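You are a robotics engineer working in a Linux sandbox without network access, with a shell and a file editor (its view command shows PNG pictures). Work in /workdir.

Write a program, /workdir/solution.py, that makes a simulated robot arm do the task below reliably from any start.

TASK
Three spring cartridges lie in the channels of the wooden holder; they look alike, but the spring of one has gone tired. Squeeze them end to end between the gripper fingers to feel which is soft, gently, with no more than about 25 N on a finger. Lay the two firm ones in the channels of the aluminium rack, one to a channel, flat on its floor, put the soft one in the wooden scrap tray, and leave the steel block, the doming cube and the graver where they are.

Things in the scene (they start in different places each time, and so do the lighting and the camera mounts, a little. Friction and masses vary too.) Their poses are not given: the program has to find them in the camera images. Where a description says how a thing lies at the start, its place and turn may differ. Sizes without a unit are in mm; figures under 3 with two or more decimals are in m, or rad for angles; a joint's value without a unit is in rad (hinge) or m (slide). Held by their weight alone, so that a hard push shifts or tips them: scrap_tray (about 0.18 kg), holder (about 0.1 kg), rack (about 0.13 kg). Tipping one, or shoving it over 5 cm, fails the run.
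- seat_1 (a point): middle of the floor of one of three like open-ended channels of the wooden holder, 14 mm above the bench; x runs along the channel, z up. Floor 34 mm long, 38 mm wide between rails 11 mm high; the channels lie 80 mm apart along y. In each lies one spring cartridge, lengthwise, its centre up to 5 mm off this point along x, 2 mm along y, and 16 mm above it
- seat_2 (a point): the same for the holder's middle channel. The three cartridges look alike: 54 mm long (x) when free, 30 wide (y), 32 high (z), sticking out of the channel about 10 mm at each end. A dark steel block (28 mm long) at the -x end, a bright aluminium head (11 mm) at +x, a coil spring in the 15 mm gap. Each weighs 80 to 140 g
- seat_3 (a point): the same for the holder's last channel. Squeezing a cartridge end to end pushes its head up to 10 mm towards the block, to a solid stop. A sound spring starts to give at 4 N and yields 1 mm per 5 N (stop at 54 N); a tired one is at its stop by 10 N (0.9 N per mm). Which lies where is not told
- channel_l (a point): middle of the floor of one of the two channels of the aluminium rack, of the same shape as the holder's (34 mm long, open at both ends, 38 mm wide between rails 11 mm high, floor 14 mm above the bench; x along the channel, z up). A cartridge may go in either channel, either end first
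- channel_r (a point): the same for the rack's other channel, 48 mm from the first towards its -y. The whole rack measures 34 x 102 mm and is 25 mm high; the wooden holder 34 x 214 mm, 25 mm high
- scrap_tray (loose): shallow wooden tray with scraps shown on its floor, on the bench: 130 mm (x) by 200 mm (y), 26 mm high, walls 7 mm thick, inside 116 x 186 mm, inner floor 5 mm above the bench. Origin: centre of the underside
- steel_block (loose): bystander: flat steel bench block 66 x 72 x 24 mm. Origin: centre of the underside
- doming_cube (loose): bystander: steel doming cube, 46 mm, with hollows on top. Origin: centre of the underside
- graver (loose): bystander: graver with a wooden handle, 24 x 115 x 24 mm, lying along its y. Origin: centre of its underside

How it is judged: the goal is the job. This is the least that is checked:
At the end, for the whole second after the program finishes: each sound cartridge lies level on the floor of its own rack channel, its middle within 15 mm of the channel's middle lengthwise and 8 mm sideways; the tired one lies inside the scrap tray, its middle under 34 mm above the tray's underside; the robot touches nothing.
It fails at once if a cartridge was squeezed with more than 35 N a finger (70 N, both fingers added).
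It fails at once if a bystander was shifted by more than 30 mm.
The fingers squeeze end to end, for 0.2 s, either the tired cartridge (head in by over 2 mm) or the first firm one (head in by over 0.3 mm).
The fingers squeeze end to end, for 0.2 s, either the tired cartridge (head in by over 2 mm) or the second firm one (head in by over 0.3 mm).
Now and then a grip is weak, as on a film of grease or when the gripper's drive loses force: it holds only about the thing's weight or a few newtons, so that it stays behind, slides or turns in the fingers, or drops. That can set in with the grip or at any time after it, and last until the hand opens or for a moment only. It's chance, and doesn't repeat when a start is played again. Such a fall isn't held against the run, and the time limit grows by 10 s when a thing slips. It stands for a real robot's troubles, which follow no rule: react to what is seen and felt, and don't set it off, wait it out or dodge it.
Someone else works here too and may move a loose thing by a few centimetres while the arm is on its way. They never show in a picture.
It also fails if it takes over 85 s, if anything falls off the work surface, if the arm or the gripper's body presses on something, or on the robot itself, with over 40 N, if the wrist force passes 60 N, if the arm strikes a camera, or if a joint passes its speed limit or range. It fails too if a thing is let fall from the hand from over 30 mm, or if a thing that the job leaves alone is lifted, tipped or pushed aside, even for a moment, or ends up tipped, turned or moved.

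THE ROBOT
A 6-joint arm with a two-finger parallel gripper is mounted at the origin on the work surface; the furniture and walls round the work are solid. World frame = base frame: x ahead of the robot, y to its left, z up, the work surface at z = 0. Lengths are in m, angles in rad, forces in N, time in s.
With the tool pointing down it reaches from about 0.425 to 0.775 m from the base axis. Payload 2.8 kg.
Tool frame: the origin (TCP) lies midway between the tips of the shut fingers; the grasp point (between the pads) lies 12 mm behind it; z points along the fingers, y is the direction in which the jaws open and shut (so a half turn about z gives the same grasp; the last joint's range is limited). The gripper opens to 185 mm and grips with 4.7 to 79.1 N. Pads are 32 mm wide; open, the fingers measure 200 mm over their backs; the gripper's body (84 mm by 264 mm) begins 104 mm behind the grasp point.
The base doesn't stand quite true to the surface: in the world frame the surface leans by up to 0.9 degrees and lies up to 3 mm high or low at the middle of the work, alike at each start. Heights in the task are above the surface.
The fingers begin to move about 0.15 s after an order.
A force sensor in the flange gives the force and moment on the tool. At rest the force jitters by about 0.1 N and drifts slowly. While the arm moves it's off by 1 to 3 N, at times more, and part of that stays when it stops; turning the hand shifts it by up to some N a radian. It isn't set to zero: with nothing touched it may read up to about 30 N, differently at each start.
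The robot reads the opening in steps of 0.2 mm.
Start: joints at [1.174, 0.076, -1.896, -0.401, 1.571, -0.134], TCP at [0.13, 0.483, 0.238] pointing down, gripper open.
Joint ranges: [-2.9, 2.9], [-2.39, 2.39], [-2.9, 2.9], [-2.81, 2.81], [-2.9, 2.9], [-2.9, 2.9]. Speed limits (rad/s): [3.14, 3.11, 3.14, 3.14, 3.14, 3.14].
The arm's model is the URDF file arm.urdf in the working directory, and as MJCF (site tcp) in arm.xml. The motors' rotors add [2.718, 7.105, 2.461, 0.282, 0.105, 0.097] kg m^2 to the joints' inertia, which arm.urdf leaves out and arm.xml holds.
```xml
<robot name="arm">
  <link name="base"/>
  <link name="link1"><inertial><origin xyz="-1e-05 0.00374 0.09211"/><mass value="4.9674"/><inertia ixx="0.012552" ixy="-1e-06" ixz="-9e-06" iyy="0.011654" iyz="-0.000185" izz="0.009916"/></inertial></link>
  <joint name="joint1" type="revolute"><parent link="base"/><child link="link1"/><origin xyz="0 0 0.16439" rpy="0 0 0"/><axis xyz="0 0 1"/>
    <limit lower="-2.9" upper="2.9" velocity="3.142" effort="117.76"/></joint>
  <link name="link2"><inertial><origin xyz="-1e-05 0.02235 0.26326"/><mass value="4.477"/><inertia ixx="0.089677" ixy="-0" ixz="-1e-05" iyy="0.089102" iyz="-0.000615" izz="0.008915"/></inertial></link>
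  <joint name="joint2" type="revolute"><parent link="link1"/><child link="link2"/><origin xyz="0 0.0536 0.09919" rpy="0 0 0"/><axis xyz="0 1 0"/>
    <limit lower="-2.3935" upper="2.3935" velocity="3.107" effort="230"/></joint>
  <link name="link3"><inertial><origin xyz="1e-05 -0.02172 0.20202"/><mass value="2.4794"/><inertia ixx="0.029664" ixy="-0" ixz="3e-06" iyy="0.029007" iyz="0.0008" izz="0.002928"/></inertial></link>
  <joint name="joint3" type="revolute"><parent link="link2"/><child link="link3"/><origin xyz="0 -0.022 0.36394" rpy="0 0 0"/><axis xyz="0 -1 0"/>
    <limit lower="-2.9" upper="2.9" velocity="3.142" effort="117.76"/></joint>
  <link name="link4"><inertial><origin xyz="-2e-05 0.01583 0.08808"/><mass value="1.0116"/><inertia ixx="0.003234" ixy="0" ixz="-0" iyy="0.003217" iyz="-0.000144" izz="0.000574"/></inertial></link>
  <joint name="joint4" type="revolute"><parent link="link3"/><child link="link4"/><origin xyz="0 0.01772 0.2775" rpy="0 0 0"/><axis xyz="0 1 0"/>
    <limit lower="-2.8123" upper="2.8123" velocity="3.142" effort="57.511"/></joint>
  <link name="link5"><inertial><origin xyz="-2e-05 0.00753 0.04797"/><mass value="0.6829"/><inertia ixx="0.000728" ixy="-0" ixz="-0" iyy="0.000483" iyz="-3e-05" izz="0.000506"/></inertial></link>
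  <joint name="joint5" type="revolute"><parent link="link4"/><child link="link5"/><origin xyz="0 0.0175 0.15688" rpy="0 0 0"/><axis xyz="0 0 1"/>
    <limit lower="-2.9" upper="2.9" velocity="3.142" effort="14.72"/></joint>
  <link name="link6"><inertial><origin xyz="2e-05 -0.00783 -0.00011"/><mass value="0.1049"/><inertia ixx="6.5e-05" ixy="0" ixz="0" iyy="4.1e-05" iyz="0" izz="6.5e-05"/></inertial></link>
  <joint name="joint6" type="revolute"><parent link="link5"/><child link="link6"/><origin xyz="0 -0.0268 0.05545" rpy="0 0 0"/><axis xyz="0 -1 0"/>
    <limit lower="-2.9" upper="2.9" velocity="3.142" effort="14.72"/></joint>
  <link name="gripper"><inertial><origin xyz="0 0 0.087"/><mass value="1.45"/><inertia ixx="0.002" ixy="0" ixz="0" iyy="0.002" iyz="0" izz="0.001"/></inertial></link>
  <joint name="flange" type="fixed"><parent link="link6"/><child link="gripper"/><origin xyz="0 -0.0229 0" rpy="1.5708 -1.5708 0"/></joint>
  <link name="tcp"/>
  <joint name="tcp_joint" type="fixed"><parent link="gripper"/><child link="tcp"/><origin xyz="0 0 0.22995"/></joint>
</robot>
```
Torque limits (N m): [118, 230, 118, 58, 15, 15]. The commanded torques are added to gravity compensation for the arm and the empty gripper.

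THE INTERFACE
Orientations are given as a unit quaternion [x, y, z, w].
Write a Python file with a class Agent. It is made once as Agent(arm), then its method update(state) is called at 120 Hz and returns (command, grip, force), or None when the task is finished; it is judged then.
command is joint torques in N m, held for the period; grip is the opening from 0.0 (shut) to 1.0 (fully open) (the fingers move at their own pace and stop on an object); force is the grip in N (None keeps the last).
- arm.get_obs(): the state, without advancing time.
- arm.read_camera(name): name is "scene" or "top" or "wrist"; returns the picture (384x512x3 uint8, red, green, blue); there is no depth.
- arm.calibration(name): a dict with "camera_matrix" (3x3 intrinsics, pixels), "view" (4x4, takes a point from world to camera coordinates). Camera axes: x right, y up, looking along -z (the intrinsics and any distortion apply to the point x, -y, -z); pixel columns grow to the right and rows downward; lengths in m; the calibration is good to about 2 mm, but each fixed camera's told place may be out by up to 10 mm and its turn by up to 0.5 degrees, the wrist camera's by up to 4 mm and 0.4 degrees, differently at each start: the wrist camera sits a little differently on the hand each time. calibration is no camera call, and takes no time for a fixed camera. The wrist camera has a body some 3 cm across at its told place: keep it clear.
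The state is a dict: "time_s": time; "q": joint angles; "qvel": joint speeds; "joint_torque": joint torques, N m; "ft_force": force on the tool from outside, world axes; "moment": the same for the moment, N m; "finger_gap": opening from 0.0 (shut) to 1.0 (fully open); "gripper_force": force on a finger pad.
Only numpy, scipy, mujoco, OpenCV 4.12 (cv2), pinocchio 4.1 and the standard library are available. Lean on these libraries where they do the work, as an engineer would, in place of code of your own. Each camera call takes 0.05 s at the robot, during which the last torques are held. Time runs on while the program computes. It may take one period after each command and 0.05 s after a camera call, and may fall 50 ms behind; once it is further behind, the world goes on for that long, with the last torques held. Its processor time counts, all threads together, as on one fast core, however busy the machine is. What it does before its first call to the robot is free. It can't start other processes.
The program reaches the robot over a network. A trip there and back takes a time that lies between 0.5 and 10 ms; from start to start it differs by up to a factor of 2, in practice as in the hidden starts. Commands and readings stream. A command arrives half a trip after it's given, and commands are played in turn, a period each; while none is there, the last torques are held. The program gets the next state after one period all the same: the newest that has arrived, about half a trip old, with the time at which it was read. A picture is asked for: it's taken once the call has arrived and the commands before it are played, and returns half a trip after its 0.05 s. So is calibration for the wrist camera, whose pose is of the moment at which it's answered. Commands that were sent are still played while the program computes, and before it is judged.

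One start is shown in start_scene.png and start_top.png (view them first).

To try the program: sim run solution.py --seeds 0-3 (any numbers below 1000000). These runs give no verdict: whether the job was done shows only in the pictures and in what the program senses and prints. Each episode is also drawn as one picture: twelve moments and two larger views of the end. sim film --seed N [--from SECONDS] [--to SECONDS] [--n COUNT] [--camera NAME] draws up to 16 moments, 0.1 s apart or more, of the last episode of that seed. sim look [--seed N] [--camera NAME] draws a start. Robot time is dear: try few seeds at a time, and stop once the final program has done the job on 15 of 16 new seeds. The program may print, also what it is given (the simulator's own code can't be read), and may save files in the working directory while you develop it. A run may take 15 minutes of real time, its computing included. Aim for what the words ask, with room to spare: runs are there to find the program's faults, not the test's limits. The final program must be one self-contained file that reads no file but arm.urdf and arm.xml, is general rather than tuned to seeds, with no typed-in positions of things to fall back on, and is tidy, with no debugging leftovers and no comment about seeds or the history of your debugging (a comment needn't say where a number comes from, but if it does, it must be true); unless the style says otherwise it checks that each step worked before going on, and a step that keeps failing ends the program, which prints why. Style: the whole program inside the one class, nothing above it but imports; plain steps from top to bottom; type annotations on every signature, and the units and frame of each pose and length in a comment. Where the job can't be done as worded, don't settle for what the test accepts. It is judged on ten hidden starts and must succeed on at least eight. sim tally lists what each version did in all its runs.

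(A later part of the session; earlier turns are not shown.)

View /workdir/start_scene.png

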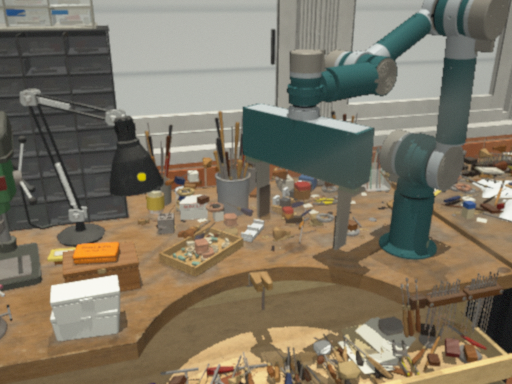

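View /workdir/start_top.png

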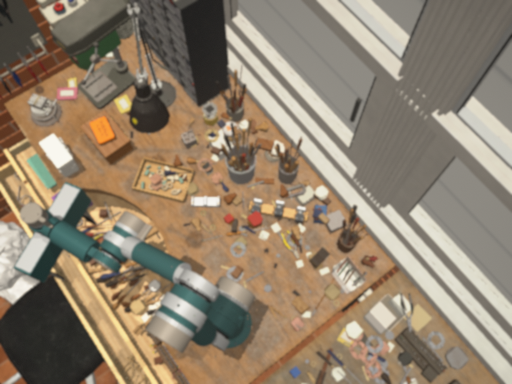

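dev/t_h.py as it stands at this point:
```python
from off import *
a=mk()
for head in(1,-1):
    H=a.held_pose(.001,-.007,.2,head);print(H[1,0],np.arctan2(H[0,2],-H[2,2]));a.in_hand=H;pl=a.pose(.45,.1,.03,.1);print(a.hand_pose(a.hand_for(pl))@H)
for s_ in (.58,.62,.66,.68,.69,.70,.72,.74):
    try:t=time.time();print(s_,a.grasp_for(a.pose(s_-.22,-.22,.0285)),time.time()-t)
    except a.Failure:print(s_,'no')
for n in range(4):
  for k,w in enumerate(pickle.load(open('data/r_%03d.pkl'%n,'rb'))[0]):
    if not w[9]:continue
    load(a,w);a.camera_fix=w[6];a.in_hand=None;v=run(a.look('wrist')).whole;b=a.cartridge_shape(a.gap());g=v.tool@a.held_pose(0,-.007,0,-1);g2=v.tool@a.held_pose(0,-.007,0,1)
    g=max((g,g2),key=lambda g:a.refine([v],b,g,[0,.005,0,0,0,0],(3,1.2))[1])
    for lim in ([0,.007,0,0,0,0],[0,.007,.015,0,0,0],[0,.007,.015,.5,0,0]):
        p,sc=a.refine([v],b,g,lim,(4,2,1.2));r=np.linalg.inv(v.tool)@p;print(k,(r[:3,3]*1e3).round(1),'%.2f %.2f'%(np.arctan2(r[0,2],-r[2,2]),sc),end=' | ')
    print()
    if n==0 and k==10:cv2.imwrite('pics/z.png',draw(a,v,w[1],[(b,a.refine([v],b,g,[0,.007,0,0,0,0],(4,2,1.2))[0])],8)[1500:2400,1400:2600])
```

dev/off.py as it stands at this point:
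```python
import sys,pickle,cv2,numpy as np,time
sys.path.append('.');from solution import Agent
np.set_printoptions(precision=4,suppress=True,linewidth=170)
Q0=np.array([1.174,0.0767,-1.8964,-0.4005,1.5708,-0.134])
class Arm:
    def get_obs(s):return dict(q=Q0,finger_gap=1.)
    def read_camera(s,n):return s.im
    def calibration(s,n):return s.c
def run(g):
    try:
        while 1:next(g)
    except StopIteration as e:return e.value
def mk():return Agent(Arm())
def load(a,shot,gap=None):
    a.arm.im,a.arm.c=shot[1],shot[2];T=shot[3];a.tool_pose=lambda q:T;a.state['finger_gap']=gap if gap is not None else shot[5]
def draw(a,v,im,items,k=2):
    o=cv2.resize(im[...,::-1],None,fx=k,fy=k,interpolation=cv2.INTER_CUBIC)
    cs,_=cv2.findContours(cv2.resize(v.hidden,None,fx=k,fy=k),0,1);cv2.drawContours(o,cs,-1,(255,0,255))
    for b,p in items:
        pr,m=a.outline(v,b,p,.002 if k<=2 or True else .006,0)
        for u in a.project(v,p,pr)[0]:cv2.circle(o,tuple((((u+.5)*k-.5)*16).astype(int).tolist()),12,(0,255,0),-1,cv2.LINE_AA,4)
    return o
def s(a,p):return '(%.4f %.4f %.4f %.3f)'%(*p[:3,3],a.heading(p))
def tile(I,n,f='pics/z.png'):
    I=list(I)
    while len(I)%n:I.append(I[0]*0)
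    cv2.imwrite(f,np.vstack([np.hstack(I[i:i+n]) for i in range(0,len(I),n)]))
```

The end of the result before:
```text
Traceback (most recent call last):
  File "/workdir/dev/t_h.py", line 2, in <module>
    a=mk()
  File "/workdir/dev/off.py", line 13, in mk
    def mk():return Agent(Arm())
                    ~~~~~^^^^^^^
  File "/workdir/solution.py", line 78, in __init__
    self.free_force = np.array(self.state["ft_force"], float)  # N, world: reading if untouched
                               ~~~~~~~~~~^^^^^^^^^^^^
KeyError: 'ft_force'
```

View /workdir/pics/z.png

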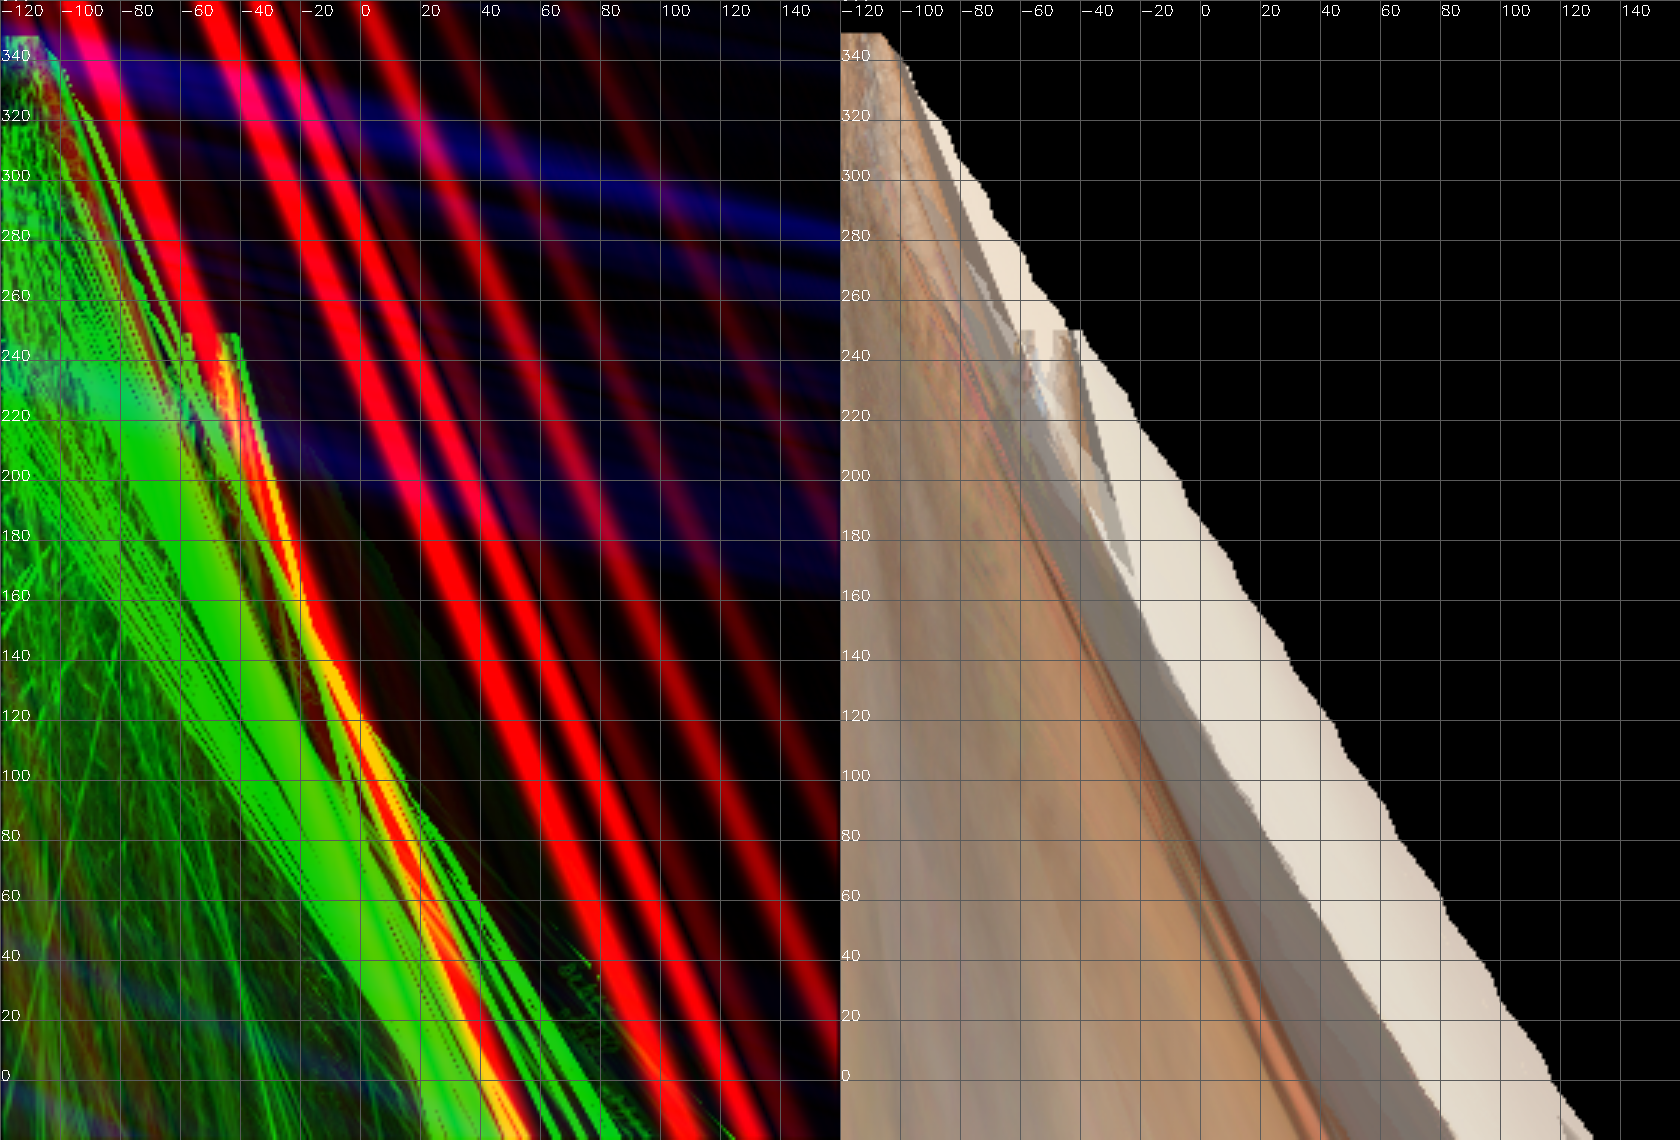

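```bash
cd /workdir; sed -i 's/finger_gap=1.)/finger_gap=1.,ft_force=np.zeros(3))/' dev/off.py; OMP_NUM_THREADS=1 python dev/t_h.py
```

View /workdir/pics/z.png

```text
1.0 0.2
[[-0.995   0.0998  0.      0.45  ]
 [-0.0998 -0.995  -0.      0.1   ]
 [ 0.     -0.      1.      0.03  ]
 [ 0.      0.      0.      1.    ]]
-1.0 0.19999999999999998
[[ 0.995  -0.0998  0.      0.45  ]
 [ 0.0998  0.995  -0.      0.1   ]
 [-0.      0.      1.      0.03  ]
 [ 0.      0.      0.      1.    ]]
0.58 [ 0.36   -0.22    0.0215 -1.5708  0.      0.    ] 0.0005774497985839844
0.62 [ 0.4    -0.22    0.0335 -1.5708  0.      0.    ] 0.002056121826171875
0.66 [ 0.44   -0.22    0.0335 -1.5708  0.      0.    ] 0.0018355846405029297
0.68 [ 0.4599 -0.22    0.0315 -1.5708  0.      0.04  ] 0.00647282600402832
0.69 [ 0.4701 -0.22    0.0275 -1.5708  0.      0.12  ] 0.023806095123291016
0.7 [ 0.481  -0.22    0.0236 -1.5708  0.      0.2   ] 0.022993803024291992
0.72 [ 0.502  -0.22    0.0228 -1.5708  0.      0.34  ] 0.030566930770874023
0.74 no
5 [ 1.1  0.  -7. ] -0.00 0.45 | 5 [-0.8  0.  -2.3] -0.00 0.51 | 5 [-0.2  0.  -3.7] 0.05 0.53 | 
6 [ 1.1  0.  -7. ] 0.00 0.41 | 6 [-0.8  0.  -2.3] 0.00 0.47 | 6 [-0.2  0.  -3.8] 0.05 0.47 | 
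10 [ 1.2  0.  -7. ] -0.00 0.44 | 10 [-0.9 -0.  -1.1] -0.00 0.53 | 10 [-0.1  0.  -2.8] 0.06 0.55 | 
11 [ 1.2 -0.  -7. ] -0.00 0.44 | 11 [-0.9 -0.  -1.3] -0.00 0.53 | 11 [-0.2  0.  -2.8] 0.07 0.55 | 
15 [-0.7  0.  -7. ] -0.00 0.45 | 15 [-2.7  0.  -1.9] -0.00 0.53 | 15 [-2.2  0.  -2.8] 0.04 0.54 | 
16 [-1.6  0.  -7. ] -0.00 0.36 | 16 [-3.   0.  -1.7] -0.00 0.42 | 16 [-2.1  0.  -3.5] 0.07 0.42 | 
5 [ 0.3 -0.  -7. ] 0.00 0.50 | 5 [-1.4 -0.  -2.9] 0.00 0.55 | 5 [-0.1 -0.  -5.7] 0.09 0.59 | 
6 [ 0. -0. -7.] 0.00 0.46 | 6 [-1.3  0.  -3.6] 0.00 0.50 | 6 [-0.7 -0.  -5.1] 0.06 0.51 | 
10 [ 0.9  0.  -7. ] 0.00 0.49 | 10 [-1.   0.  -2.1] 0.00 0.56 | 10 [ 0.1  0.  -4.7] 0.09 0.60 | 
11 [ 0.2  0.  -7. ] 0.00 0.17 | 11 [-2.5  0.   1.8] 0.00 0.20 | 11 [-1.9  0.   8. ] 0.22 0.26 | 
5 [ 1.7  0.  -7. ] 0.00 0.45 | 5 [-0.2 -0.  -1.6] 0.00 0.53 | 5 [ 0.8 -0.  -3.9] 0.07 0.56 | 
6 [ 1.6  0.  -7. ] -0.00 0.39 | 6 [-0.2  0.  -1.9] -0.00 0.47 | 6 [ 0.3  0.  -3.3] 0.05 0.49 | 
10 [ 1.  0. -7.] -0.00 0.44 | 10 [-1.3  0.  -0.9] -0.00 0.52 | 10 [-0.2  0.  -3.5] 0.08 0.56 | 
11 [ 0.4  0.  -7. ] 0.00 0.33 | 11 [-1.1  0.  -2.3] 0.00 0.39 | 11 [-0.3  0.  -3.9] 0.07 0.40 | 
5 [ 1.8  0.  -7. ] 0.00 0.43 | 5 [ 0.1  0.  -1.9] 0.00 0.49 | 5 [ 0.8  0.  -4.1] 0.08 0.53 | 
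6 [ 1.7  0.  -7. ] -0.00 0.37 | 6 [-0.4 -0.  -1.2] -0.00 0.45 | 6 [ 0.2 -0.  -2.6] 0.06 0.48 | 
10 [ 0.9  0.  -7. ] -0.00 0.47 | 10 [-1.   0.  -1.8] -0.00 0.54 | 10 [ 0.1  0.  -4.3] 0.08 0.58 | 
11 [-0.  0. -7.] -0.00 0.31 | 11 [-0.9  0.  -3. ] -0.00 0.34 | 11 [ 0.1  0.  -3.6] 0.11 0.37 |
```

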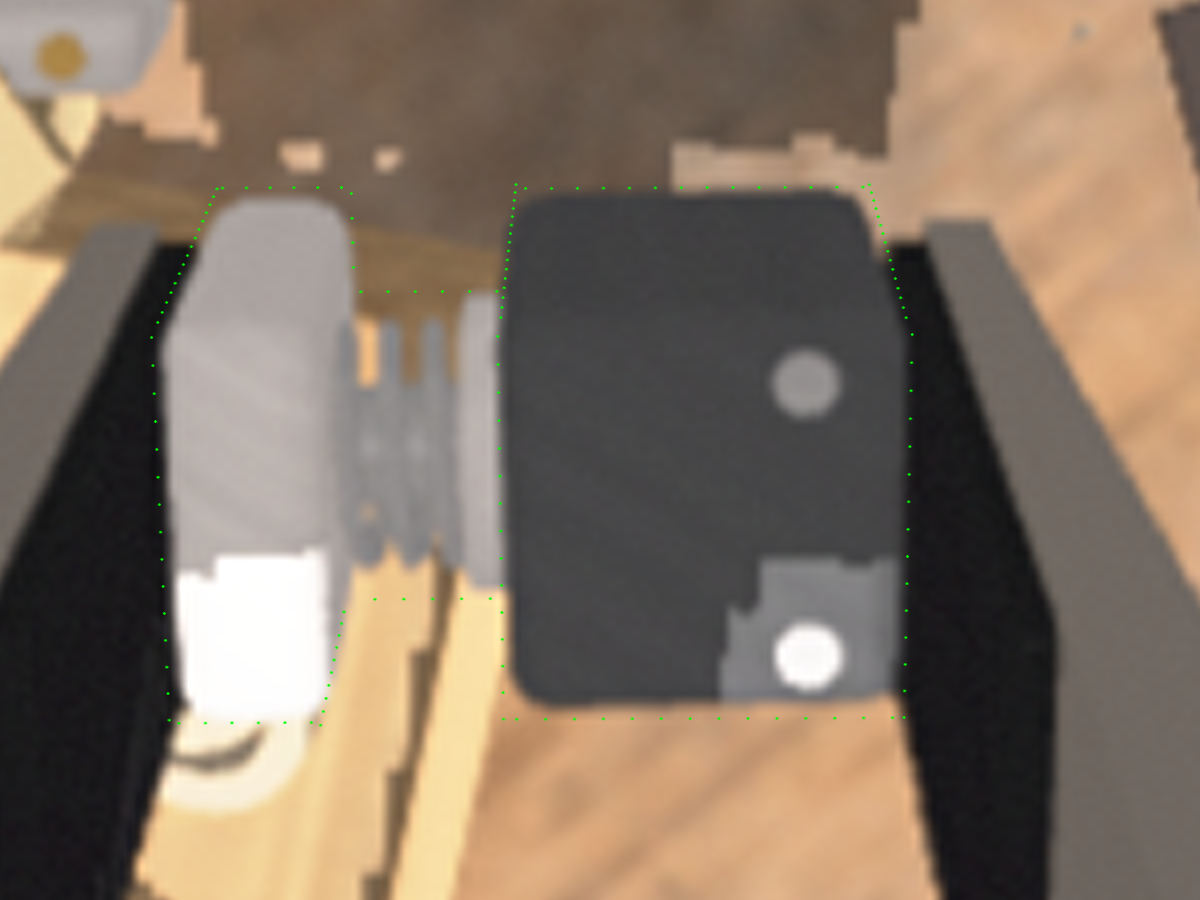

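```bash
cd /workdir; cat > dev/t_r.py <<'E'
from off import *
a=mk();V=[]
for n in range(4):
  for k,w in enumerate(pickle.load(open('data/r_%03d.pkl'%n,'rb'))[0]):
    if not w[9] or k not in(5,10,15):continue
    load(a,w);a.camera_fix=w[6];a.in_hand=None;v=run(a.look('wrist')).whole;V.append((v,a.gap(),v.tool@a.held_pose(0,-.0063,0,-1)))
for r,sh,sp in [(.0025,0,.009),(.0025,0,.007),(.004,0,.007),(.0025,.0005,.007),(.0035,.0003,.007),(.0035,.0006,.007),(.0025,.0008,.007)]:
    a.EDGE_RADIUS=(r,r,0,0,0);o=[]
    for v,g,p0 in V:
        b=a.cartridge_shape(g);b[[0,2],1:3]+=sh;b[[0,2],4:6]-=sh;b[0,0]+=sh;b[2,3]-=sh;b[1,1:3]=-sp;b[1,4:6]=sp
        s0=a.refine([v],b,p0,[0,.005,0,0,0,0],(3,1.2));p,sc=a.refine([v],b,p0,[0,.007,.015,.5,0,0],(4,2,1.2));x=np.linalg.inv(v.tool)@p
        o.append([s0[1],(np.linalg.inv(v.tool)@s0[0])[0,3]*1e3,sc,x[0,3]*1e3,x[2,3]*1e3,np.arctan2(x[0,2],-x[2,2])])
    print(r,sh,sp,np.mean(o,0),np.std(o,0))
E
OMP_NUM_THREADS=1 python dev/t_r.py
```

```text
0.0025 0 0.009 [ 0.4856  0.6354  0.5605  0.0691 -4.4463  0.0721] [0.0227 0.7571 0.0269 0.8155 0.8489 0.0143]
0.0025 0 0.007 [ 0.502   0.5708  0.5623  0.1932 -4.9775  0.0727] [0.023  0.6893 0.0289 0.8323 1.0084 0.0147]
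0.004 0 0.007 [ 0.5313  0.5646  0.5408  0.7239 -6.5746  0.0494] [0.0279 0.7332 0.0377 0.7848 1.1208 0.0202]
0.0025 0.0005 0.007 [ 0.5549  0.6552  0.5584  1.3727 -8.0724  0.0369] [0.0265 0.7254 0.0319 0.8305 1.0045 0.0173]
0.0035 0.0003 0.007 [ 0.5412  0.6208  0.5436  1.3186 -8.0122  0.0326] [0.0274 0.7262 0.0332 0.8485 0.9936 0.0201]
0.0035 0.0006 0.007 [ 0.5129  0.675   0.5373  2.0621 -9.9737  0.0025] [0.0288 0.7195 0.0344 0.763  1.0168 0.0178]
0.0025 0.0008 0.007 [ 0.5254  0.7104  0.5494  2.0043 -9.7196  0.003 ] [0.03   0.7166 0.0338 0.761  0.9012 0.0174]
```

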